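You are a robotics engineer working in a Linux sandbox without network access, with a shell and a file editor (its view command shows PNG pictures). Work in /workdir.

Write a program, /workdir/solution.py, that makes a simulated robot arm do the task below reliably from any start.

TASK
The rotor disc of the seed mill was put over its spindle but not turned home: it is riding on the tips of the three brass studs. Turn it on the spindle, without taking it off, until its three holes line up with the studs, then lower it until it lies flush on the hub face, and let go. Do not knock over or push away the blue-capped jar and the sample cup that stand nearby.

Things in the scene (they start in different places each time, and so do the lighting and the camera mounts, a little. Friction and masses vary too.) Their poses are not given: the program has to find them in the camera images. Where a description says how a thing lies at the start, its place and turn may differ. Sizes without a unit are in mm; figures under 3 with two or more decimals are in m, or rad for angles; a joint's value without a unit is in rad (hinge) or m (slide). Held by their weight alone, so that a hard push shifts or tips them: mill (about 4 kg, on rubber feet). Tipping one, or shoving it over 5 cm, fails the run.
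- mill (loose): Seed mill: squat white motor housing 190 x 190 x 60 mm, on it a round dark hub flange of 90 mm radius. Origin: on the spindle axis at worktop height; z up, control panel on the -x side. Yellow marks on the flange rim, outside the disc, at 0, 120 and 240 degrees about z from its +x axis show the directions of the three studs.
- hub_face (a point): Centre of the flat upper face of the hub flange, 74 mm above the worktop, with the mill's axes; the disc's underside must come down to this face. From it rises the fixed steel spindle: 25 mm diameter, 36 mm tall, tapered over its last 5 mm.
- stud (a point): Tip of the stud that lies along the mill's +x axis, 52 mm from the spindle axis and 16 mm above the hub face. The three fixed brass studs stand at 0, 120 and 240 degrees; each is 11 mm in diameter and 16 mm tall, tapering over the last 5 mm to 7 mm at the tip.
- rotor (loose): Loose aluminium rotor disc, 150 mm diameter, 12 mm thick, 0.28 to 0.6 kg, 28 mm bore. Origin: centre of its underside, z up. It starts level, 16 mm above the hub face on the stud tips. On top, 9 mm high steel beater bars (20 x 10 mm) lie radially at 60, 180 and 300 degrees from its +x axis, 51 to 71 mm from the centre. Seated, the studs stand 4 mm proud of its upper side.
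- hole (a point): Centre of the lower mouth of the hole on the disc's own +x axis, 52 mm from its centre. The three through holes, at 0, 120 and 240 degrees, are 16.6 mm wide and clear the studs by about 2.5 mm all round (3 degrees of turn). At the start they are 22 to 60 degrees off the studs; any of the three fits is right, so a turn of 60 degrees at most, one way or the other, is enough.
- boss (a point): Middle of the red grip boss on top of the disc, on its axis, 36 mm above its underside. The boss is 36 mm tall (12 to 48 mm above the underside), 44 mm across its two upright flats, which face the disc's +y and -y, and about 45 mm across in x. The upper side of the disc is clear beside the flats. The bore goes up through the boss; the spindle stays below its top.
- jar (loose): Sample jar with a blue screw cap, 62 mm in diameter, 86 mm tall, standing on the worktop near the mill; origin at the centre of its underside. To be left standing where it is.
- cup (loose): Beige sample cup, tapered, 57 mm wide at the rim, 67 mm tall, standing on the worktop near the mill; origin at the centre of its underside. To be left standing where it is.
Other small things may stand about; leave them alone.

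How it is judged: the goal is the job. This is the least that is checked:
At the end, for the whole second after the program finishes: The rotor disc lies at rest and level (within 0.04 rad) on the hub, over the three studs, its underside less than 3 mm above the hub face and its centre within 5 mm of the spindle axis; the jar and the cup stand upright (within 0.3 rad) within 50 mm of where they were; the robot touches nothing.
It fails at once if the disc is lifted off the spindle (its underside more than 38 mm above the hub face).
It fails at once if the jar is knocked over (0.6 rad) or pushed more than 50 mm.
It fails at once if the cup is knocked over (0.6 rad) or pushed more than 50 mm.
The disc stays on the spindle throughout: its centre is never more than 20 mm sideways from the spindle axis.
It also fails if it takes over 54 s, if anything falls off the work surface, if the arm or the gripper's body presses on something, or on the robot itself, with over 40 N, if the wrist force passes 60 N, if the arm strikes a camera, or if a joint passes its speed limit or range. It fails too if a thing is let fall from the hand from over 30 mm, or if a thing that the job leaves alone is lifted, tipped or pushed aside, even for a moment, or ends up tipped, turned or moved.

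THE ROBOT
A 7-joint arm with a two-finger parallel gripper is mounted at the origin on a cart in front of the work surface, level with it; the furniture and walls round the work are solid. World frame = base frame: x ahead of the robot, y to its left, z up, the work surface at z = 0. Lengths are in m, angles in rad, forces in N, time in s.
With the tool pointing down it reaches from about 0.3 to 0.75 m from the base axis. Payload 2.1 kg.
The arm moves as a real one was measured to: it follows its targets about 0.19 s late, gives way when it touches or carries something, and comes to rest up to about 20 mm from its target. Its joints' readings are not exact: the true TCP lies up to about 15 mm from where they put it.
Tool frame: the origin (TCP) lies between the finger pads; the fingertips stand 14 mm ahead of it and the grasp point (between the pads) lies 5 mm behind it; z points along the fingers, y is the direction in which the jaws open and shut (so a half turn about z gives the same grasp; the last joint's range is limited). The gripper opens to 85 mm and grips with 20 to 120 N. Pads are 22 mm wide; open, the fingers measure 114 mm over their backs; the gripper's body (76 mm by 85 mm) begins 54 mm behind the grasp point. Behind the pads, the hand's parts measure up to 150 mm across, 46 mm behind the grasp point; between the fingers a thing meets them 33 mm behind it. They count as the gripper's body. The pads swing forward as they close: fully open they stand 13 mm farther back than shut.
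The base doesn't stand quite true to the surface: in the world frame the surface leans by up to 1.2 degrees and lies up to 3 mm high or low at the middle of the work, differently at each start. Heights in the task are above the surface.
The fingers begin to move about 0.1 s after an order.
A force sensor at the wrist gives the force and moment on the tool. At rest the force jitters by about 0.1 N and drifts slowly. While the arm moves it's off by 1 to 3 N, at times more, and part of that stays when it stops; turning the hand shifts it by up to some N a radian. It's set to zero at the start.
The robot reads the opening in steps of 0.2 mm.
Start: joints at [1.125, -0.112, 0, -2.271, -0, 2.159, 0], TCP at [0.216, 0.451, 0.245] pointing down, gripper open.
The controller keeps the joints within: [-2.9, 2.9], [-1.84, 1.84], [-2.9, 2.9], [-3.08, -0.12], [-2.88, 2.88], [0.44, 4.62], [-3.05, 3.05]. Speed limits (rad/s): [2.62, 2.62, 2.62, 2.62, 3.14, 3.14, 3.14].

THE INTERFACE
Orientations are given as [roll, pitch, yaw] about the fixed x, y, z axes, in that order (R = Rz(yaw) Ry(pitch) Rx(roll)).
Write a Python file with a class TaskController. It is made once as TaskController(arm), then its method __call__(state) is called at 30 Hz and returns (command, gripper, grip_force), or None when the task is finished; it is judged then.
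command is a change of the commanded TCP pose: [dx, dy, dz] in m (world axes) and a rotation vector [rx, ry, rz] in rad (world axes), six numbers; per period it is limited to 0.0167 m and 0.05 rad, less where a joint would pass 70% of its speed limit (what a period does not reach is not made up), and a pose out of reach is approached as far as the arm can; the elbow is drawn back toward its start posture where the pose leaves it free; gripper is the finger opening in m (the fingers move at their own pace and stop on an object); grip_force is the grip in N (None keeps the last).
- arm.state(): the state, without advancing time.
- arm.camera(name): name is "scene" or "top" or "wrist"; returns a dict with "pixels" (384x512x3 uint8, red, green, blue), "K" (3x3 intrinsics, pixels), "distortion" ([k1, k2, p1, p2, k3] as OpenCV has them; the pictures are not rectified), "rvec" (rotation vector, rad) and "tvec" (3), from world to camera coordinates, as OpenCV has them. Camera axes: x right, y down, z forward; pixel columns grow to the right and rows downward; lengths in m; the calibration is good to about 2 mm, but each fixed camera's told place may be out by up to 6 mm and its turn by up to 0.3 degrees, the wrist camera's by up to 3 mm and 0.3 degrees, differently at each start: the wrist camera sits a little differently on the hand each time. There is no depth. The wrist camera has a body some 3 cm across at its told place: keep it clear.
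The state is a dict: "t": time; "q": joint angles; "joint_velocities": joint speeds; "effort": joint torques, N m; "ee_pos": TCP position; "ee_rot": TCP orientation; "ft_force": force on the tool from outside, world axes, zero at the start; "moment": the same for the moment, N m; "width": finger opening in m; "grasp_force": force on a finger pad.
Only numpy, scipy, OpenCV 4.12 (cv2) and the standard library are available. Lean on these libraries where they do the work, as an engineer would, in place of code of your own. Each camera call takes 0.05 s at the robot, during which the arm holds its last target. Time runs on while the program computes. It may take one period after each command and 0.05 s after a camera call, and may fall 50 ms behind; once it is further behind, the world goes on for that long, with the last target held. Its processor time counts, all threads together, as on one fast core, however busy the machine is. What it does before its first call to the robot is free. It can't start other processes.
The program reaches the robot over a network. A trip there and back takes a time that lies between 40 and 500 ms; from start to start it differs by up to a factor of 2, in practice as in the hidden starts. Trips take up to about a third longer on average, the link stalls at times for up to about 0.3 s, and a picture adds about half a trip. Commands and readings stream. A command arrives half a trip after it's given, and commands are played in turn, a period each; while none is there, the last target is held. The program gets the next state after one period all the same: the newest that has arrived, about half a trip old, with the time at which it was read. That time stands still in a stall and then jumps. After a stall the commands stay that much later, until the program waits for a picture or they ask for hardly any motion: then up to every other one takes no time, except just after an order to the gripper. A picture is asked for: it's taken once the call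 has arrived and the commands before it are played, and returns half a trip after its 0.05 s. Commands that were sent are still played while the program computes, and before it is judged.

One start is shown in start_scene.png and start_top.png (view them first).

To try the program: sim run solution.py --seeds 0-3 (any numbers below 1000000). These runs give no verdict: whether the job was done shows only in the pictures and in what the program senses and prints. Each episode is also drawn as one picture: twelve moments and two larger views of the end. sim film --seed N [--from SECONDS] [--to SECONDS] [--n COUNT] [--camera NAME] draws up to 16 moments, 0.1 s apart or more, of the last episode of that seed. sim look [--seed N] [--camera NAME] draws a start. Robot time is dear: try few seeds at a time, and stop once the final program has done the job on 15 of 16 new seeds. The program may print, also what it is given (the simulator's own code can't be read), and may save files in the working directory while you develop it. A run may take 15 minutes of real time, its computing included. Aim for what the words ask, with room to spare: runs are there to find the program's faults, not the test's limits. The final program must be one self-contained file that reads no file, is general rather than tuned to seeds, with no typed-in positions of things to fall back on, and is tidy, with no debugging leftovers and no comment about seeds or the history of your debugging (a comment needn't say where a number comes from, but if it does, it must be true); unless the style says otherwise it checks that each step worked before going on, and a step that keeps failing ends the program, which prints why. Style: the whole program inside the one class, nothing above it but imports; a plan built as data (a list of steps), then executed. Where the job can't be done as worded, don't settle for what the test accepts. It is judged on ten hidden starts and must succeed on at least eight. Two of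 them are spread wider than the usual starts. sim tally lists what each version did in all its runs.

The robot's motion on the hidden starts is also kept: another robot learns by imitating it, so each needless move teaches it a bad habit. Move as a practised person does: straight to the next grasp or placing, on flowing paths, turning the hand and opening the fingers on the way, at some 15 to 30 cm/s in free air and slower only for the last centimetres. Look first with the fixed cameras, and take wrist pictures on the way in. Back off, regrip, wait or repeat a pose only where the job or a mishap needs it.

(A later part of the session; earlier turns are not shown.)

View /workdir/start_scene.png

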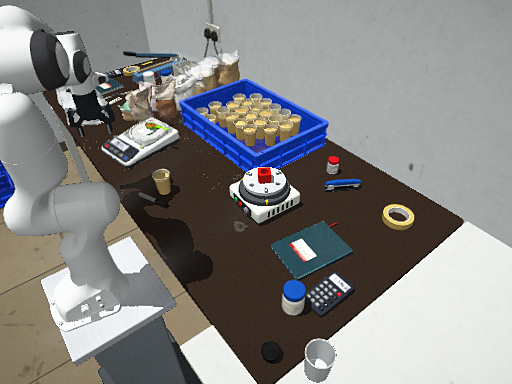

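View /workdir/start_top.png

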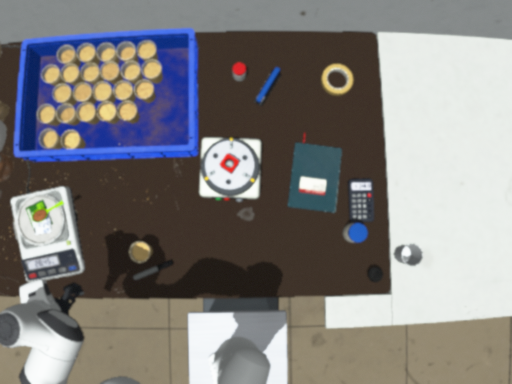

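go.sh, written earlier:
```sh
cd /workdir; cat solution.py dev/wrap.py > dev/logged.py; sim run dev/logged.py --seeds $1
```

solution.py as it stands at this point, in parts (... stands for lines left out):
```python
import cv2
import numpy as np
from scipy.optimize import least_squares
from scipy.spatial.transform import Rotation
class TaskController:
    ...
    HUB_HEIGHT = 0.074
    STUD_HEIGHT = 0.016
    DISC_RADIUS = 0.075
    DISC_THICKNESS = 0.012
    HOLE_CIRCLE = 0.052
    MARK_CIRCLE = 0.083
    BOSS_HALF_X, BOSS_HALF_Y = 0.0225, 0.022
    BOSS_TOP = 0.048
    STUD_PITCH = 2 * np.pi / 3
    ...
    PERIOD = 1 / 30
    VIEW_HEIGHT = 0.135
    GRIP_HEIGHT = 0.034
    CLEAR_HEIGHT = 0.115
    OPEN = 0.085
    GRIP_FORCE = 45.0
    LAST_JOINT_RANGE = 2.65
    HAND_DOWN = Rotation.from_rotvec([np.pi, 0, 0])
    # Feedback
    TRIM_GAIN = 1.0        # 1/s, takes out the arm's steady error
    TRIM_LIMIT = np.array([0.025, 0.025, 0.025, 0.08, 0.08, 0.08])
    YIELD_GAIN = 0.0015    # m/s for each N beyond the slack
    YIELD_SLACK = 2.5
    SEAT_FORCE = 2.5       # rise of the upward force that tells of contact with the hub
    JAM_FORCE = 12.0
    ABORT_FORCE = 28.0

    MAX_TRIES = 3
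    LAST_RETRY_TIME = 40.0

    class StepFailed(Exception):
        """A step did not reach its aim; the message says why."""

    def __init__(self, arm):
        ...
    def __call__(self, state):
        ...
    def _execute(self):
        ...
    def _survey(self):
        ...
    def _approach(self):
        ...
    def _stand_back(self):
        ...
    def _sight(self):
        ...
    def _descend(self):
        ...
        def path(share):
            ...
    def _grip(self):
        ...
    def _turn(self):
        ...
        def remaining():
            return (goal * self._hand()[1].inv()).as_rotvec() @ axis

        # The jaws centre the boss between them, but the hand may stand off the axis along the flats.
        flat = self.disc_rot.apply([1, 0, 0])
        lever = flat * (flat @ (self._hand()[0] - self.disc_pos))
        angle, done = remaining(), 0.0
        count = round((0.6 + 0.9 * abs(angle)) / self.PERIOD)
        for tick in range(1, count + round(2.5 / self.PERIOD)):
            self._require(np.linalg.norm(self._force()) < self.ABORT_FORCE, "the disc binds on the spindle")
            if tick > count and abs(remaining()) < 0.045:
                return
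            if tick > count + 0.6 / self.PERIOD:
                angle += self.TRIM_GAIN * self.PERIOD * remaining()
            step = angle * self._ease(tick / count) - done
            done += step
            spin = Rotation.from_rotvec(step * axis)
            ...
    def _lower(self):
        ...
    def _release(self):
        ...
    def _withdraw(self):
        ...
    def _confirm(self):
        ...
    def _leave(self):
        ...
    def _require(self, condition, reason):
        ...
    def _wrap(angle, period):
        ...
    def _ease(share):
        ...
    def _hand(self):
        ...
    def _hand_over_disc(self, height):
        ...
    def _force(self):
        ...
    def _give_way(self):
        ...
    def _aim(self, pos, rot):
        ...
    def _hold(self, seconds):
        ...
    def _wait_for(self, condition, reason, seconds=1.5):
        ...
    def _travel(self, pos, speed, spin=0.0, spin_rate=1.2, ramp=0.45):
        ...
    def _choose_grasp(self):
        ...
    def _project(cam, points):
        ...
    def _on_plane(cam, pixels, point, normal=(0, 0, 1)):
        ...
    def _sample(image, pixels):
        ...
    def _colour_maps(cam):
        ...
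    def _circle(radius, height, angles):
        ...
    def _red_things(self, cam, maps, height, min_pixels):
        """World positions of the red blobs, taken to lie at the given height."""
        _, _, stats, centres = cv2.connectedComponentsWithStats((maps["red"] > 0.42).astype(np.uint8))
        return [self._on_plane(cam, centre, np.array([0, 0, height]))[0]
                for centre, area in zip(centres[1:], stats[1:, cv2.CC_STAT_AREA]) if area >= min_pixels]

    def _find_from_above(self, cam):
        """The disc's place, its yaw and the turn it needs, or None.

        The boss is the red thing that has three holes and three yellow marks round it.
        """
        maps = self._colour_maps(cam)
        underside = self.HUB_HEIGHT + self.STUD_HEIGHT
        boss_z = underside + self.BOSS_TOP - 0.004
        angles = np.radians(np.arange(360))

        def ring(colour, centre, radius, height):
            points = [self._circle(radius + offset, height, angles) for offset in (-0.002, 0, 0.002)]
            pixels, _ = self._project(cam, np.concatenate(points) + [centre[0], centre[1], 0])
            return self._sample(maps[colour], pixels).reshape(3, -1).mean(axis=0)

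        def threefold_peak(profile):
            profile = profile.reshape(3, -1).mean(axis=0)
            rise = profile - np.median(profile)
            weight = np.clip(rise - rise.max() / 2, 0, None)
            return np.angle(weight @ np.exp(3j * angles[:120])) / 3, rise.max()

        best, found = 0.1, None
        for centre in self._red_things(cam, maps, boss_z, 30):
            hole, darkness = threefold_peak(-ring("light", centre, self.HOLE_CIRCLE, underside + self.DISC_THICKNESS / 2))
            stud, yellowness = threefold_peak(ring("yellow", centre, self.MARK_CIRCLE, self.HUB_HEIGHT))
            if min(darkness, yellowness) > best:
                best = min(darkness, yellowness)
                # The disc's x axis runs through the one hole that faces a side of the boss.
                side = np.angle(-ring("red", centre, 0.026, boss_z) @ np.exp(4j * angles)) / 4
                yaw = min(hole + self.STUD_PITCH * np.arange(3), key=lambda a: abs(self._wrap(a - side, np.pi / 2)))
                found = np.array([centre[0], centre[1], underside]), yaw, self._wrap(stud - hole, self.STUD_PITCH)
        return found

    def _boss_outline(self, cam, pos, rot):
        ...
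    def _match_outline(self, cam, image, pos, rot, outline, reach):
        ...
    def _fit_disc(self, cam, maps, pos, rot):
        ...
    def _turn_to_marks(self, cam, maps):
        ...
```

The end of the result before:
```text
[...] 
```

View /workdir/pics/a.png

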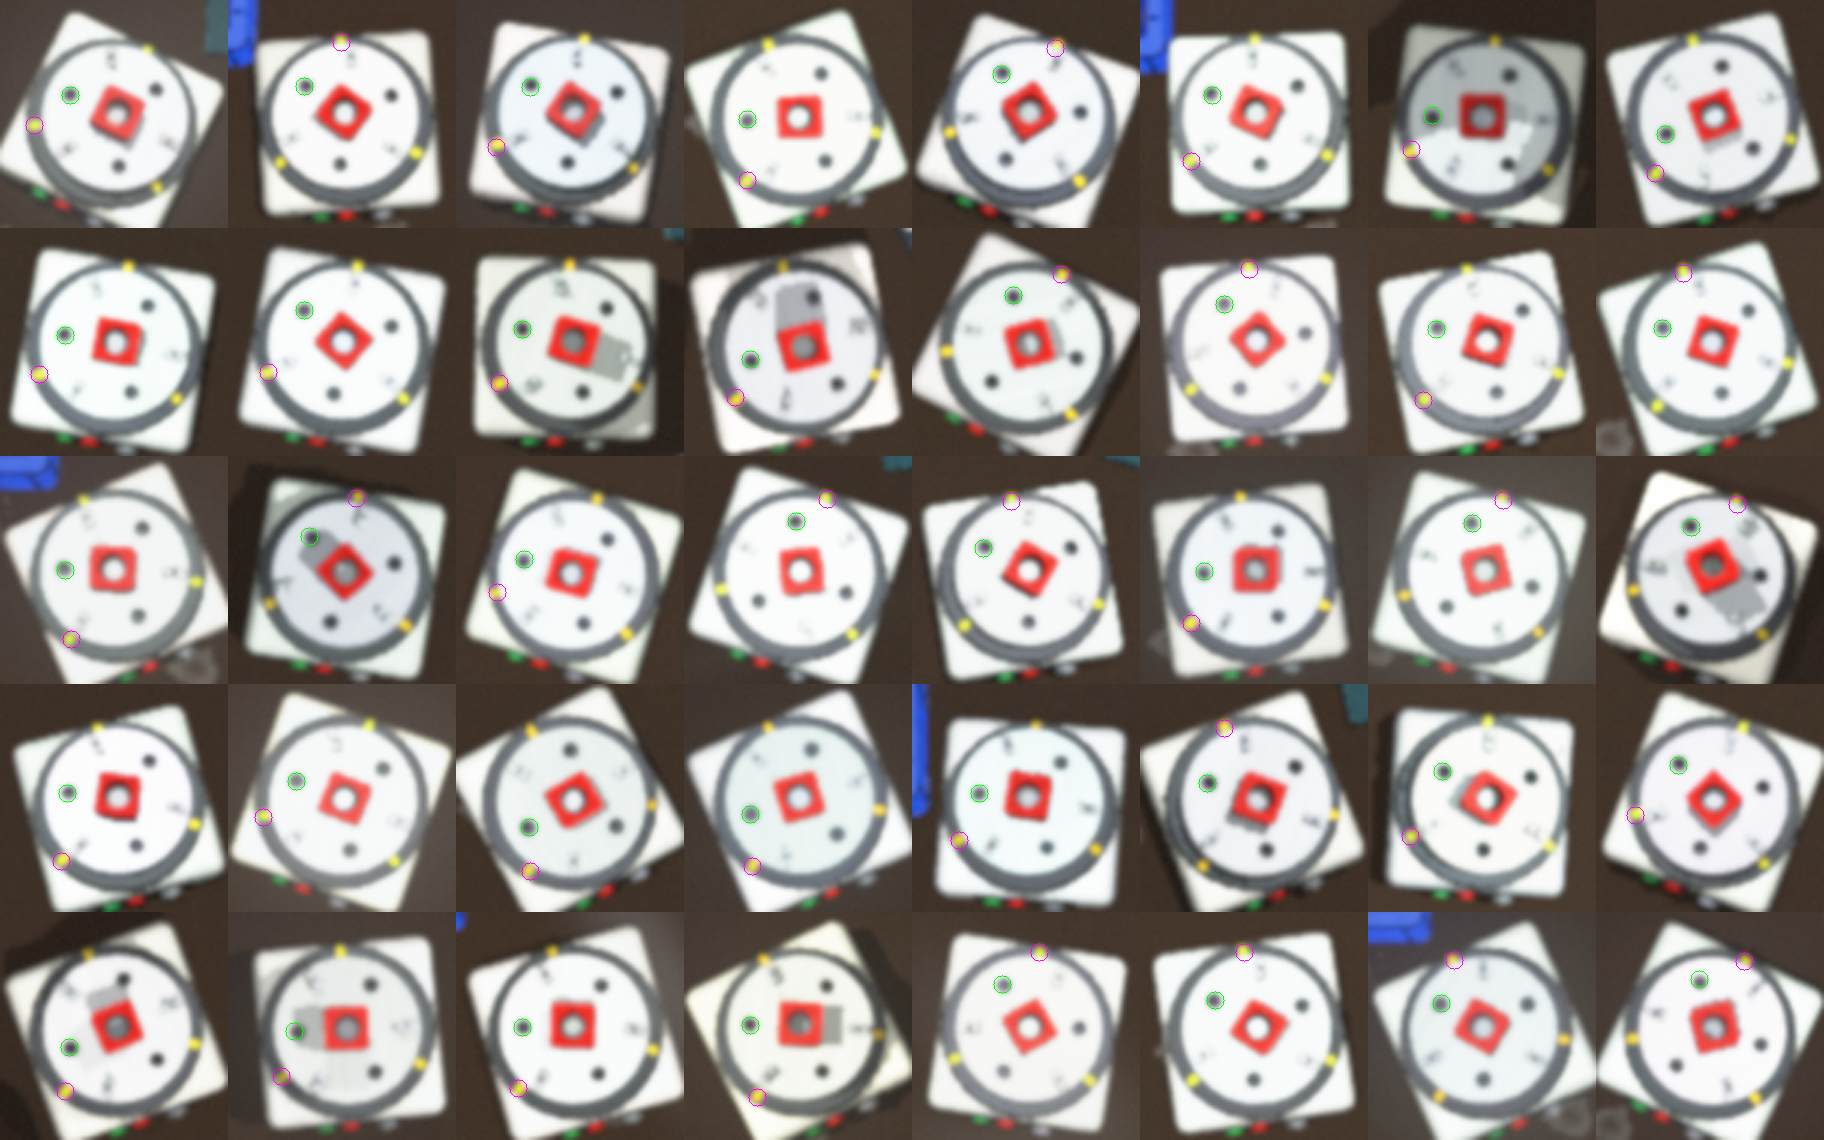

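```bash
cd /workdir; python3 - <<'E'
s=open('solution.py').read()
def rep(a,b):
    global s
    assert s.count(a)==1,a
    s=s.replace(a,b)
rep('''            if tick > count and abs(remaining()) < 0.045:
                return
''','''            if tick > count and abs(remaining()) < 0.045:
                return
            # Studs that have entered the holes end the turn; more would twist the mill.
            resistance = -np.sign(angle) * (np.asarray(self.state["moment"]) @ axis)
            if resistance > self.CATCH_TORQUE and self.grip_z - self._hand()[0][2] > 0.002:
                return
''')
rep("    ABORT_FORCE = 28.0\n","    ABORT_FORCE = 28.0\n    CATCH_TORQUE = 0.6     # N m\n")
rep('maps["red"] > 0.42','maps["red"] > 0.36')
open('solution.py','w').write(s)
E
python3 - <<'E'
import sys,pickle,glob,numpy as np,cv2
src=open('/workdir/solution.py').read()
c=pickle.load(open(sorted(glob.glob('/workdir/data/p0*'))[0],'rb'))['top'];ref=None
for name,s in (('base',src),('red.28',src.replace('> 0.36','> 0.28')),('red.5',src.replace('> 0.36','> 0.5')),('best.25',src.replace('best, found = 0.1,','best, found = 0.25,'))):
    g={};exec(s,g);v=g['TaskController'](None);out=[]
    for f in sorted(glob.glob('/workdir/data/looks/*')):
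        c['pixels']=cv2.imread(f)[...,::-1].copy();r=v._find_from_above(c)
        out.append([np.nan]*3 if r is None else [r[0][0]*1e3,np.degrees(r[1]),np.degrees(r[2])%120])
    out=np.array(out);ref=out if ref is None else ref
    print(name,np.isnan(out[:,0]).sum(),np.nanmax(abs(out-ref),0))
for f in sorted(glob.glob('/workdir/data/r_*'))[1:]:
    L=pickle.load(open(f,'rb'))['log'];print('%.2f'%max(abs(l[1]['moment'][2]) for l in L if l[0]=='turn'),end=' ')
E
for s in 111 122 126 128; do bash dev/go.sh $s | grep -v -e drawn -e pkl -e printed -e '1 run'; done; cat solution.py dev/wrap.py dev/fault.py > dev/faulty.py; sim run dev/faulty.py --seeds 9
```

```text
base 0 [0. 0. 0.]
red.28 0 [0.80309278 0.08130916 0.16100193]
red.5 1 [5.34758521 0.56758961 0.47207223]
best.25 0 [0. 0. 0.]
0.09 0.11 0.07 0.06 0.09 0.06 0.10 0.10 0.09 0.06 0.07 2.44 seed 111: ran (11.37 s)
  peaks (forces smoothed over 0.04 s; joint_speed as a share of its limit): {'wrist_N': 16.1, 'joint_speed': 0.25}
    survey   0.00-0.00 disc [ 413.2 -205.    90. ] rpy [  0.    0.  103.8] turn 24.99 gap 90.0
    sight    3.02-3.36 disc [ 423.4 -208.3  100.3] rpy [  0.8  -1.5 -75.7] turn 25.52 gap 16.0
    descend  3.36-5.12 err [ 1.6 -3.9  2.9] rot [-0.2  0.9 -0.2] Fmax 1.5 F [-0.7  0.   0.5] w 85.1
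    grip     5.12-5.86 err [4.6 2.4 3.2] rot [ 0.2  0.8 -0.3] Fmax 26.3 F [-3.5  0.6  3.2] w 43.1
    turn     5.86-7.12 err [ 2.1  0.9 -0.5] rot [ 0.1  1.4 23.1] Fmax 6.5 F [ 0.4 -1.3 -5.6] w 43.1
    lower    7.12-8.03 err [  2.   -0.  -12.6] rot [ 0.1  1.5 25.7] Fmax 7.5 F [-2.5 -0.7  1.6] w 43.1
    sight    9.46-9.87 disc [ 422.8 -208.3   83.1] rpy [ -0.3  -1.8 -49.5] turn -0.56 gap -1.2
    The disc is seated on the hub.
seed 122: ran (12.16 s)
  peaks (forces smoothed over 0.04 s; joint_speed as a share of its limit): {'wrist_N': 5.85, 'joint_speed': 0.23}
    survey   0.00-0.00 disc [ 525.9 -152.7   90. ] rpy [ 0.   0.  11.7] turn -28.52 gap 90.0
    sight    3.11-3.65 disc [ 544.1 -154.8   96.2] rpy [-1.6 -1.  12.2] turn -28.62 gap 16.0
    descend  3.65-5.22 err [-0.  -2.5  5.9] rot [-0.4  1.  -0.3] Fmax 1.7 F [-0.4  0.2  0.3] w 85.1
    grip     5.22-6.02 err [ 2.5 -0.7  1.8] rot [ 0.3  0.3 -0.2] Fmax 8.7 F [-1.   0.3  2.4] w 43.3
    turn     6.02-7.45 err [ 1.5  0.6 -2.2] rot [  1.1   0.  -26. ] Fmax 5.6 F [ 0.8 -1.3 -5.3] w 43.3
    lower    7.45-8.42 err [  2.3   0.8 -14.1] rot [  1.1   0.  -27.6] Fmax 6.9 F [-2.1  0.2 -0.1] w 43.3
    sight    9.98-10.53 disc [ 545.2 -155.1   78.5] rpy [ -0.9  -1.8 -15.2] turn -1.00 gap -1.7
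    The disc is seated on the hub.
seed 126: ran (13.35 s)
  peaks (forces smoothed over 0.04 s; joint_speed as a share of its limit): {'wrist_N': 15.96, 'joint_speed': 0.23}
    survey   0.00-0.00 disc [ 470.  -124.7   90. ] rpy [  0.   0. 120.] turn 27.47 gap 90.0
    sight    2.95-3.53 disc [ 479.6 -128.1   97.1] rpy [  0.7  -2.  -59.6] turn 27.63 gap 16.0
    descend  3.53-5.20 err [-0.2 -3.5  3.8] rot [-0.5  1.  -0.3] Fmax 2.1 F [-0.1  0.3 -0.2] w 85.1
    grip     5.20-6.00 err [3.9 1.3 3.3] rot [-0.   0.9 -0.3] Fmax 18.5 F [-2.5  0.3  1.6] w 43.1
    turn     6.00-7.60 err [ 1.4 -0.7  1.1] rot [-0.3  1.5 25.4] Fmax 6.3 F [ 0.3 -0.8 -4. ] w 43.1
    lower    7.60-8.93 err [  1.4  -1.8 -12.2] rot [-0.2  1.7 27.8] Fmax 4.4 F [-1.7 -0.1  0.4] w 43.1
    sight    10.93-11.71 disc [ 479.5 -128.1   79.9] rpy [ -0.6  -1.8 -31.4] turn -0.32 gap -1.1
    The disc is seated on the hub.
seed 128: ran (11.55 s)
  peaks (forces smoothed over 0.04 s; joint_speed as a share of its limit): {'wrist_N': 6.48, 'joint_speed': 0.24}
    survey   0.00-0.00 disc [653.1   4.9  90. ] rpy [ 0.   0.  79.8] turn 34.84 gap 90.0
    sight    2.86-3.30 disc [663.5   0.   95.1] rpy [-1.3  0.  80. ] turn 34.75 gap 16.0
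    descend  3.30-4.80 err [ 4.1 -1.9  6. ] rot [-0.2  0.9 -0.4] Fmax 1.6 F [-0.5  0.7 -0.2] w 85.1
    grip     4.80-5.53 err [5.7 1.3 1.9] rot [ 1.1  0.3 -0.4] Fmax 1.9 F [-0.9  0.4  1.1] w 43.3
    turn     5.53-7.00 err [ 4.8 -0.1  0.4] rot [ 0.9  0.5 32.6] Fmax 7.1 F [-0.5  0.4 -2.7] w 43.3
    lower    7.00-8.09 err [  4.7  -1.6 -13.4] rot [ 1.   1.  34.6] Fmax 3.3 F [-0.3  0.6  0. ] w 43.3
    sight    9.53-9.97 disc [664.4  -2.   77.8] rpy [ -0.8   0.4 115.1] turn -0.46 gap -1.4
    The disc is seated on the hub.
seed 9: ran (23.72 s)
  peaks (forces smoothed over 0.04 s; joint_speed as a share of its limit): {'wrist_N': 15.6, 'joint_speed': 0.38}
  printed:
    survey   0.00-0.00 disc [ 646.2 -176.2   90. ] rpy [  0.    0.  106.7] turn 29.31 gap 90.0
    sight    3.43-3.98 disc [ 648.8 -186.7   96.7] rpy [  0.    1.6 107.3] turn 41.60 gap 16.0
    descend  3.98-5.55 err [5.7 2.4 6.8] rot [ 0.9  0.9 -0.7] Fmax 1.4 F [ 0.1 -0.1  0.5] w 85.1
    grip     5.55-6.34 err [0.3 1.9 2.2] rot [0.7 0.6 0.4] Fmax 20.7 F [-3.4 -0.3  4.9] w 43.1
    turn     6.34-7.78 err [ 0.4  1.3 -4.1] rot [ 1.   1.4 33.6] Fmax 6.0 F [-1.3  0.3 -1.4] w 43.1
    lower failed: the disc stops 10 mm above the hub
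    sight    15.38-15.93 disc [ 651.9 -185.9   79.3] rpy [ -0.7  -1.3 -41.2] turn -1.38 gap -1.3
    descend  15.93-17.67 err [-3.8  0.   6.8] rot [0.5 0.7 0.8] Fmax 1.5 F [-0.2 -0.2  0. ] w 85.1
    grip     17.67-18.47 err [-0.3  0.5  6.7] rot [0.1 0.2 0.2] Fmax 9.2 F [-1.4  0.5  3.9] w 43.1
    turn     18.47-19.10 err [-0.3  0.5  6.6] rot [0.1 0.2 0.1] Fmax 4.1 F [-0.8 -0.1  2.8] w 43.1
    lower    19.10-20.03 err [-0.2  0.4  6.5] rot [ 0.1  0.1 -1.1] Fmax 5.7 F [-1.3  0.3  5.5] w 43.1
    sight    21.53-22.08 disc [ 652.7 -184.6   79.4] rpy [ -0.6  -1.3 -42.3] turn -0.07 gap -1.3
    The disc is seated on the hub.
    /workdir/data/r_1799216282733.pkl
seed 9 drawn, picture: /workdir/pics/film_23_9.png
1 run
```

```bash
cd /workdir; sed -n 1,330p solution.py; awk 'length>120' solution.py
```

```text
import cv2
import numpy as np
from scipy.optimize import least_squares
from scipy.spatial.transform import Rotation


class TaskController:
    """Turns the seed mill's rotor disc home on its spindle and seats it on the hub.

    The top camera finds the mill; one wrist picture on the way in gives the disc and
    the studs in the arm's own frame. While the hand holds the disc it yields to the
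    wrist force, so that the spindle guides it. A disc pose is the pair (centre of its
    underside, rotation). Units are m, rad, N and s.
    """

    # The parts
    HUB_HEIGHT = 0.074
    STUD_HEIGHT = 0.016
    DISC_RADIUS = 0.075
    DISC_THICKNESS = 0.012
    HOLE_CIRCLE = 0.052
    MARK_CIRCLE = 0.083
    BOSS_HALF_X, BOSS_HALF_Y = 0.0225, 0.022
    BOSS_TOP = 0.048
    STUD_PITCH = 2 * np.pi / 3

    # The hand; heights are those of the TCP above the disc's underside
    PERIOD = 1 / 30
    VIEW_HEIGHT = 0.135
    GRIP_HEIGHT = 0.034
    CLEAR_HEIGHT = 0.115
    OPEN = 0.085
    GRIP_FORCE = 45.0
    LAST_JOINT_RANGE = 2.65
    HAND_DOWN = Rotation.from_rotvec([np.pi, 0, 0])

    # Feedback
    TRIM_GAIN = 1.0        # 1/s, takes out the arm's steady error
    TRIM_LIMIT = np.array([0.025, 0.025, 0.025, 0.08, 0.08, 0.08])
    YIELD_GAIN = 0.0015    # m/s for each N beyond the slack
    YIELD_SLACK = 2.5
    SEAT_FORCE = 2.5       # rise of the upward force that tells of contact with the hub
    JAM_FORCE = 12.0
    ABORT_FORCE = 28.0
    CATCH_TORQUE = 0.6     # N m

    MAX_TRIES = 3
    LAST_RETRY_TIME = 40.0

    class StepFailed(Exception):
        """A step did not reach its aim; the message says why."""

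    def __init__(self, arm):
        self.arm = arm
        self.state = None
        self.target_pos = self.target_rot = None
        self.opening = self.OPEN
        self.rest_force = np.zeros(3)
        self.disc_pos = self.disc_rot = None
        self.turn = None          # angle about the disc's axis that brings its holes over the studs
        self.hub_z = None
        self.grip_z = None

        # Each entry: (step, steps that mend its failure before it is tried again).
        let_go = [self._release, self._withdraw]
        look_again = [*let_go, self._stand_back, self._sight]
        take_hold = [self._descend, self._grip]
        self.plan = [
            (self._survey, []),
            (self._approach, []),
            (self._sight, [self._stand_back]),
            (self._descend, look_again),
            (self._grip, [*look_again, self._descend]),
            (self._turn, [*look_again, *take_hold]),
            (self._lower, [*look_again, *take_hold, self._turn]),
            (self._release, []),
            (self._withdraw, []),
            (self._sight, [self._stand_back]),
            (self._confirm, [*look_again, *take_hold, self._turn, self._lower, *let_go, self._sight]),
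        ]
        self.commands = self._execute()

    def __call__(self, state):
        self.state = state
        if self.target_pos is None:
            self.target_pos, self.target_rot = self._hand()
        command = next(self.commands, None)
        return None if command is None else (command, self.opening, self.GRIP_FORCE)

    def _execute(self):
        for action, mend in self.plan:
            steps = [action]
            for attempt in range(1, self.MAX_TRIES + 1):
                try:
                    for step in steps:
                        yield from step()
                    break
                except self.StepFailed as reason:
                    print(f"{step.__name__[1:]} failed: {reason}")
                if attempt == self.MAX_TRIES or self.state["t"] > self.LAST_RETRY_TIME:
                    print(f"Giving up at step '{action.__name__[1:]}'.")
                    yield from self._leave()
                    return
                steps = [*mend, action]
        print("The disc is seated on the hub.")

    # ------------------------------------------------------------------ steps

    def _survey(self):
        """Find the disc and the studs with the top camera."""
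        found = self._find_from_above(self.arm.camera("top"))
        if found is None:
            yield from self._hold(0.2)
            raise self.StepFailed("the top camera shows no mill with a disc on it")
        self.disc_pos, disc_yaw, self.turn = found
        self.disc_rot = Rotation.from_rotvec([0, 0, disc_yaw])

    def _approach(self):
        """Travel to where the descent begins, a little short of the boss, turning the hand on the way."""
        above = self.disc_pos + [0, 0, self.VIEW_HEIGHT]
        heading = (above - self.target_pos) / np.linalg.norm(above - self.target_pos)
        yield from self._travel(above - 0.03 * heading, speed=0.28, spin=self._choose_grasp())
        self._require(np.linalg.norm(self._hand()[0] - self.target_pos) < 0.2, "the arm does not follow")

    def _stand_back(self):
        """Start afresh from where the hand really is, and take a wider view of the disc."""
        yield from self._hold(0.6)
        self.target_pos, self.target_rot = self._hand()
        spin = self._choose_grasp()
        yield from self._travel(self.disc_pos + [0, 0, self.VIEW_HEIGHT + 0.025], speed=0.2, spin=spin)

    def _sight(self):
        """Measure the disc and the studs with the wrist camera."""
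        cam = self.arm.camera("wrist")
        maps = self._colour_maps(cam)
        pose = self._fit_disc(cam, maps, self.disc_pos, self.disc_rot)
        self._require(pose is not None, "the wrist camera does not show the disc clearly")
        self.disc_pos, self.disc_rot = pose
        if self.hub_z is None:
            self.hub_z = self.disc_pos[2] - self.STUD_HEIGHT
        turn = self._turn_to_marks(cam, maps)
        if turn is not None:
            self.turn = turn
        yield from self._hold(self.PERIOD)

    def _descend(self):
        """Come down astride the boss, trimming the arm's error against the path."""
        yield from self._wait_for(lambda: np.abs(self.state["joint_velocities"]).max() < 0.15
                                  and np.linalg.norm(self.target_pos - self._hand()[0]) < 0.03,
                                  "the hand does not arrive over the disc")
        goal_pos, goal_rot = self._hand_over_disc(self.GRIP_HEIGHT)
        start_pos, start_rot = self._hand()[0], self.target_rot
        top = start_pos[2]
        swing = (goal_rot * start_rot.inv()).as_rotvec()
        trim = np.r_[self.target_pos - start_pos, 0, 0, 0]
        self.rest_force = self.state["ft_force"]

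        def path(share):
            """A curve that is square over the boss before the fingertips reach it."""
            sideways = 1 - (1 - min(share / 0.75, 1)) ** 2
            pos = start_pos + sideways * (goal_pos - start_pos)
            pos[2] = top + share * (goal_pos[2] - top)
            return pos, Rotation.from_rotvec(sideways * swing) * start_rot

        count = round(1.25 / self.PERIOD)
        for tick in range(1, count + round(3.0 / self.PERIOD)):
            self._require(np.linalg.norm(self._force()) < 12, "the hand touched something on the way down")
            pos, rot = self._hand()
            share = np.clip((top - pos[2]) / (top - goal_pos[2]), 0, 1)
            want_pos, want_rot = path(share)
            error = np.r_[want_pos - pos, (want_rot * rot.inv()).as_rotvec()]
            along, across, above = self.disc_rot.inv().apply(pos - goal_pos)
            overdue = (tick - count) * self.PERIOD
            leeway = np.interp(overdue, [0.3, 1.0], [0, 0.003])
            if overdue > 0 and abs(along) < 0.007 + leeway and abs(across) < 0.003 + leeway and -0.004 < above < 0.007:
                return
            if overdue > 0.5:
                error[2] = -above
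            if share > 0.05:
                self._require(np.linalg.norm(error[:3]) < 0.035, "the hand strays from its path")
                trim = np.clip(trim + self.TRIM_GAIN * self.PERIOD * error, -self.TRIM_LIMIT, self.TRIM_LIMIT)
            pos, rot = path(self._ease((tick / count) ** 0.8))
            yield self._aim(pos + trim[:3], Rotation.from_rotvec(trim[3:]) * rot)
        raise self.StepFailed("the hand does not settle astride the boss")

    def _grip(self):
        """Close on the flats of the boss."""
        self.opening = 0.0
        held = 0
        for _ in range(round(2.5 / self.PERIOD)):
            yield self._aim(self.target_pos + self._give_way(), self.target_rot)
            held = held + 1 if self.state["grasp_force"] > self.GRIP_FORCE / 2 else 0
            if held >= 3 and abs(self.state["width"] - 2 * self.BOSS_HALF_Y) < 0.003:
                self.grip_z = self._hand()[0][2]
                return
        raise self.StepFailed(f"the fingers stand at {1000 * self.state['width']:.1f} mm, not on the flats")

    def _turn(self):
        """Turn the disc about the spindle until its holes are over the studs."""
        axis = self.disc_rot.apply([0, 0, 1])
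        goal = Rotation.from_rotvec(self.turn * axis) * self.disc_rot * self.HAND_DOWN

        def remaining():
            return (goal * self._hand()[1].inv()).as_rotvec() @ axis

        # The jaws centre the boss between them, but the hand may stand off the axis along the flats.
        flat = self.disc_rot.apply([1, 0, 0])
        lever = flat * (flat @ (self._hand()[0] - self.disc_pos))
        angle, done = remaining(), 0.0
        count = round((0.6 + 0.9 * abs(angle)) / self.PERIOD)
        for tick in range(1, count + round(2.5 / self.PERIOD)):
            self._require(np.linalg.norm(self._force()) < self.ABORT_FORCE, "the disc binds on the spindle")
            if tick > count and abs(remaining()) < 0.045:
                return
            # Studs that have entered the holes end the turn; more would twist the mill.
            resistance = -np.sign(angle) * (np.asarray(self.state["moment"]) @ axis)
            if resistance > self.CATCH_TORQUE and self.grip_z - self._hand()[0][2] > 0.002:
                return
            if tick > count + 0.6 / self.PERIOD:
                angle += self.TRIM_GAIN * self.PERIOD * remaining()
            step = angle * self._ease(tick / count) - done
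            done += step
            spin = Rotation.from_rotvec(step * axis)
            shift = spin.apply(lever) - lever
            lever = lever + shift
            yield self._aim(self.target_pos + shift + self._give_way(), spin * self.target_rot)
        raise self.StepFailed(f"the disc stops {np.degrees(abs(remaining())):.0f} degrees short")

    def _lower(self):
        """Lower the disc along the spindle until the hub carries it."""
        axis = self.disc_rot.apply([0, 0, 1])
        gap = self.disc_pos[2] - self.hub_z
        sent, pressed, hanging = 0.0, 0, np.inf
        for tick in range(1, round(4.0 / self.PERIOD)):
            push = self._force() @ axis
            hanging = min(hanging, push)
            left = gap - (self.grip_z - self._hand()[0][2])
            pressed = pressed + 1 if push > hanging + self.SEAT_FORCE and left < 0.003 else 0
            if pressed >= 3:
                return
            if push > self.JAM_FORCE and left > 0.003:
                break
            speed = min(0.006 * tick, np.interp(gap - sent, [0, 0.006], [0.010, 0.030]))
            sent += speed * self.PERIOD
            give = self._give_way()
            yield self._aim(self.target_pos + give - axis * (give @ axis + speed * self.PERIOD), self.target_rot)
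        raise self.StepFailed(f"the disc stops {1000 * left:.0f} mm above the hub")

    def _release(self):
        """Open the fingers, taking back the downward press so that the freed hand does not sink."""
        self.opening = self.OPEN
        level = self._hand()[0][2]
        for _ in range(round(2.0 / self.PERIOD)):
            if self.state["width"] > 2 * self.BOSS_HALF_Y + 0.004:
                return
            rise = np.clip(level - self.target_pos[2], 0, 0.05 * self.PERIOD)
            yield self._aim(self.target_pos + [0, 0, rise], self.target_rot)
        raise self.StepFailed("the fingers do not open")

    def _withdraw(self):
        """Rise clear of the boss, and note how far the hand has turned the disc."""
        rise = self.disc_pos[2] + self.CLEAR_HEIGHT - self._hand()[0][2]
        if self.grip_z is not None:
            turned = (self._hand()[1] * (self.disc_rot * self.HAND_DOWN).inv()).as_rotvec()[2]
            self.disc_rot = self.disc_rot * Rotation.from_rotvec([0, 0, turned])
            self.turn -= turned
            self.grip_z = None
        yield from self._travel(self.target_pos + [0, 0, max(rise, 0)], speed=0.2)
        yield from self._wait_for(lambda: self._hand()[0][2] > self.disc_pos[2] + self.CLEAR_HEIGHT - 0.035,
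                                  "the hand does not come clear of the boss")

    def _confirm(self):
        """Check that the last picture showed the disc down on the hub."""
        gap = self.disc_pos[2] - self.hub_z
        self._require(gap < 0.003, f"the disc lies {1000 * gap:.0f} mm above the hub")
        yield from self._hold(self.PERIOD)

    def _leave(self):
        """After giving up, let go and stand clear."""
        try:
            if self.hub_z is not None:
                yield from self._release()
                yield from self._withdraw()
        except self.StepFailed as reason:
            print(f"Could not stand clear: {reason}")

    # ----------------------------------------------------------------- motion

    def _require(self, condition, reason):
        if not condition:
            raise self.StepFailed(reason)

    @staticmethod
    def _wrap(angle, period):
        return (angle + period / 2) % period - period / 2

    @staticmethod
    def _ease(share):
        return (1 - np.cos(np.pi * np.clip(share, 0, 1))) / 2

    def _hand(self):
        return np.array(self.state["ee_pos"]), Rotation.from_euler("xyz", self.state["ee_rot"])

    def _hand_over_disc(self, height):
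        return self.disc_pos + self.disc_rot.apply([0, 0, height]), self.disc_rot * self.HAND_DOWN

    def _force(self):
        return np.asarray(self.state["ft_force"]) - self.rest_force

    def _give_way(self):
        """One period's shift along the force on the hand."""
        force = self._force()
        return self.YIELD_GAIN * self.PERIOD * (force - np.clip(force, -self.YIELD_SLACK, self.YIELD_SLACK))

    def _aim(self, pos, rot):
        """The command that moves the target to this pose."""
        command = np.r_[pos - self.target_pos, (rot * self.target_rot.inv()).as_rotvec()]
        self.target_pos, self.target_rot = pos, rot
        return command

    def _hold(self, seconds):
        for _ in range(round(seconds / self.PERIOD)):
            yield np.zeros(6)

    def _wait_for(self, condition, reason, seconds=1.5):
        for command in self._hold(seconds):
            if condition():
                return
            yield command
        raise self.StepFailed(reason)
            hole, darkness = threefold_peak(-ring("light", centre, self.HOLE_CIRCLE, underside + self.DISC_THICKNESS / 2))
            shifts, slopes = self._match_outline(cam, maps["red"], pos, rot, self._boss_outline(cam, pos, rot), boss_reach)
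```

```bash
cd /workdir; python3 - <<'E'
s=open('solution.py').read()
def rep(a,b):
    global s
    assert s.count(a)==1,a
    s=s.replace(a,b)
rep('''        self._require(np.linalg.norm(self._hand()[0] - self.target_pos) < 0.2, "the arm does not follow")
''','''        yield from self._wait_for(lambda: np.linalg.norm(self._hand()[0] - self.target_pos) < 0.12,
                                  "the arm does not follow")
''')
rep("(self._approach, []),","(self._approach, [self._stand_back]),")
rep('''            hole, darkness = threefold_peak(-ring("light", centre, self.HOLE_CIRCLE, underside + self.DISC_THICKNESS / 2))
''','''            hole, darkness = threefold_peak(-ring("light", centre, self.HOLE_CIRCLE, hole_z))
''')
rep("        boss_z = underside","        hole_z = underside + self.DISC_THICKNESS / 2\n        boss_z = underside")
rep('''            shifts, slopes = self._match_outline(cam, maps["red"], pos, rot, self._boss_outline(cam, pos, rot), boss_reach)
''','''            boss = self._boss_outline(cam, pos, rot)
            shifts, slopes = self._match_outline(cam, maps["red"], pos, rot, boss, boss_reach)
''')
open('solution.py','w').write(s)
E
sim run solution.py --seeds 2000-2007
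```

```text
seed 2000: ran (15.44 s, 0.13 s of it while the program computed)
  peaks (forces smoothed over 0.04 s; joint_speed as a share of its limit): {'wrist_N': 13.44, 'joint_speed': 0.32}
  printed:
    sight failed: the wrist camera does not show the disc clearly
    sight failed: the wrist camera does not show the disc clearly
    sight failed: the wrist camera does not show the disc clearly
    Giving up at step 'sight'.
seed 2001: ran (12.6 s)
  peaks (forces smoothed over 0.04 s; joint_speed as a share of its limit): {'wrist_N': 5.61, 'joint_speed': 0.29}
  printed:
    The disc is seated on the hub.
seed 2002: ran (11.61 s)
  peaks (forces smoothed over 0.04 s; joint_speed as a share of its limit): {'wrist_N': 6.15, 'joint_speed': 0.25}
  printed:
    The disc is seated on the hub.
seed 2003: ran (12.68 s)
  peaks (forces smoothed over 0.04 s; joint_speed as a share of its limit): {'wrist_N': 10.34, 'joint_speed': 0.27}
  printed:
    The disc is seated on the hub.
seed 2004: ran (12.58 s)
  peaks (forces smoothed over 0.04 s; joint_speed as a share of its limit): {'wrist_N': 12.34, 'joint_speed': 0.31}
  printed:
    The disc is seated on the hub.
seed 2005: ran (10.94 s)
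  peaks (forces smoothed over 0.04 s; joint_speed as a share of its limit): {'wrist_N': 13.79, 'joint_speed': 0.29}
  printed:
    The disc is seated on the hub.
seed 2006: ran (11.28 s)
  peaks (forces smoothed over 0.04 s; joint_speed as a share of its limit): {'wrist_N': 10.89, 'joint_speed': 0.31}
  printed:
    The disc is seated on the hub.
seed 2007: ran (11.96 s, 0.06 s of it while the program computed)
  peaks (forces smoothed over 0.04 s; joint_speed as a share of its limit): {'wrist_N': 5.78, 'joint_speed': 0.24}
  printed:
    The disc is seated on the hub.
seed 2000 drawn, picture: /workdir/pics/film_31_2000.png
seed 2001 drawn, picture: /workdir/pics/film_31_2001.png
seed 2002 drawn, picture: /workdir/pics/film_31_2002.png
seed 2003 drawn, picture: /workdir/pics/film_31_2003.png
seed 2004 drawn, picture: /workdir/pics/film_31_2004.png
seed 2005 drawn, picture: /workdir/pics/film_31_2005.png
seed 2006 drawn, picture: /workdir/pics/film_31_2006.png
seed 2007 drawn, picture: /workdir/pics/film_31_2007.png
8 run
```

View /workdir/pics/film_31_2000.png

```bash
cd /workdir; bash dev/go.sh 2000; python3 -c "
import pickle,glob,cv2,numpy as np
d=pickle.load(open(sorted(glob.glob('data/r_*'))[-1],'rb'))
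cv2.imwrite('pics/a.png',np.hstack([p[2]['pixels'][...,::-1] for p in d['pics'][1:]]))"
```

View /workdir/pics/a.png

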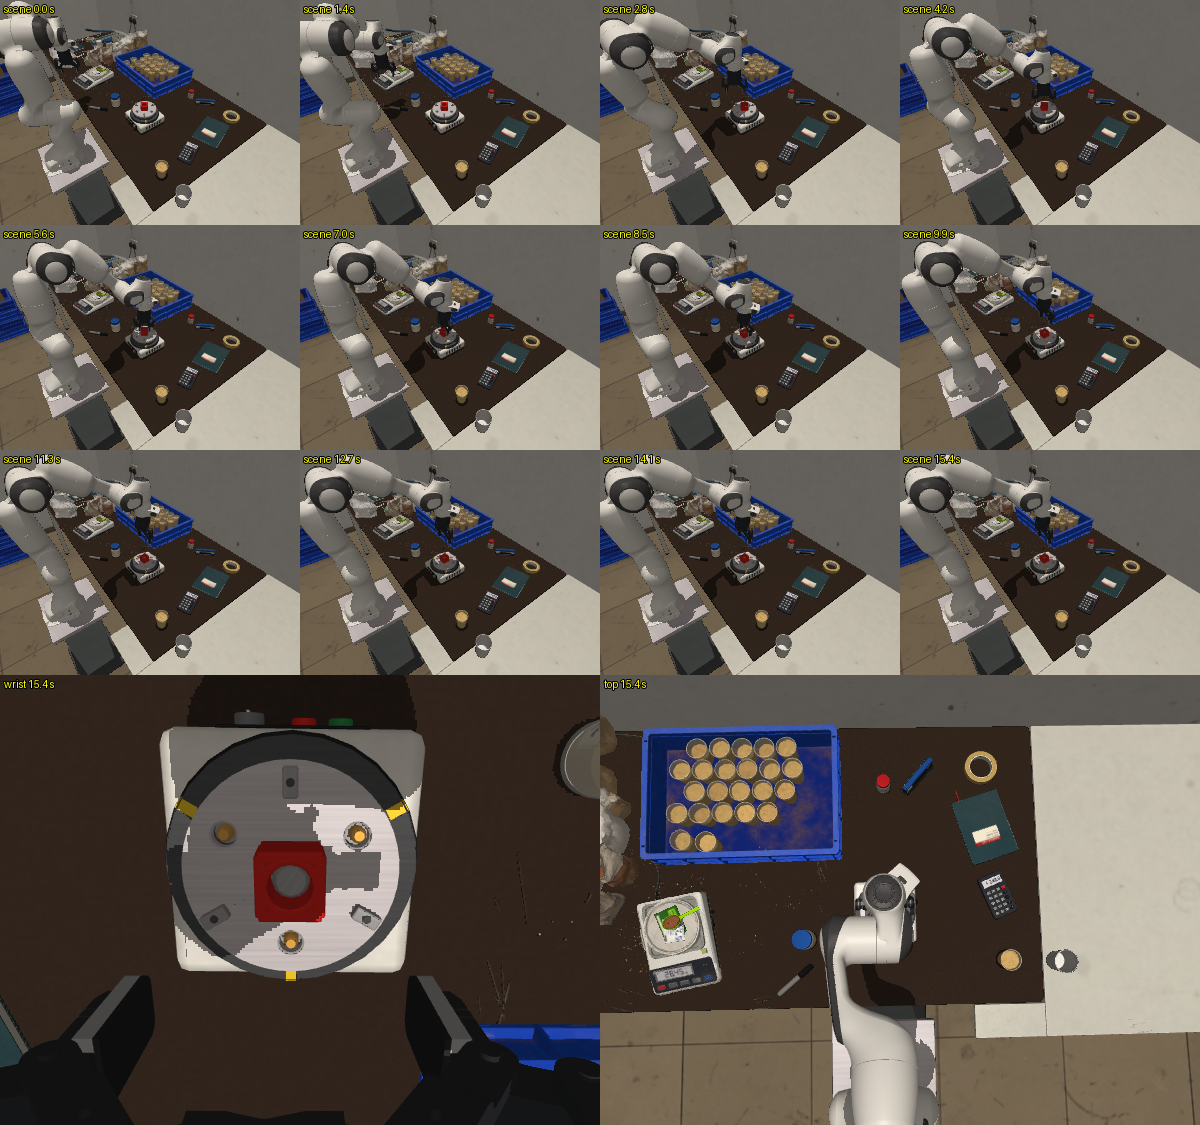

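```text
seed 2000: ran (10.77 s)
  peaks (forces smoothed over 0.04 s; joint_speed as a share of its limit): {'wrist_N': 13.45, 'joint_speed': 0.32}
  printed:
    survey   0.00-0.00 disc [489.   -7.2  90. ] rpy [ 0.   0.  53.5] turn -53.28 gap 90.0
    sight    2.48-2.84 disc [498.  -13.3  98.7] rpy [-1.9  0.2 54. ] turn -53.23 gap 16.0
    descend  2.84-4.28 err [4.1 1.3 6.1] rot [-0.5  0.8 -0.2] Fmax 1.9 F [-1.1  0.1 -0.2] w 85.1
    grip     4.28-4.94 err [ 5.4 -0.5  1.7] rot [-0.1  0.9  0. ] Fmax 18.9 F [-3.9  0.2  3.9] w 43.3
    turn     4.94-6.64 err [ 1.4  2.8 -1.2] rot [  1.   -0.2 -50.7] Fmax 6.1 F [-0.7  0.5 -4.2] w 43.3
    lower    6.64-7.54 err [  1.8   3.6 -14.2] rot [  1.1  -0.4 -52.4] Fmax 4.9 F [-0.7  0.2 -1.8] w 43.3
    sight    8.88-9.25 disc [498.6 -15.2  81.7] rpy [-1.3 -1.2  1.3] turn -0.12 gap -1.0
    The disc is seated on the hub.
    /workdir/data/r_1799216479948.pkl
seed 2000 drawn, picture: /workdir/pics/film_32_2000.png
1 run
```

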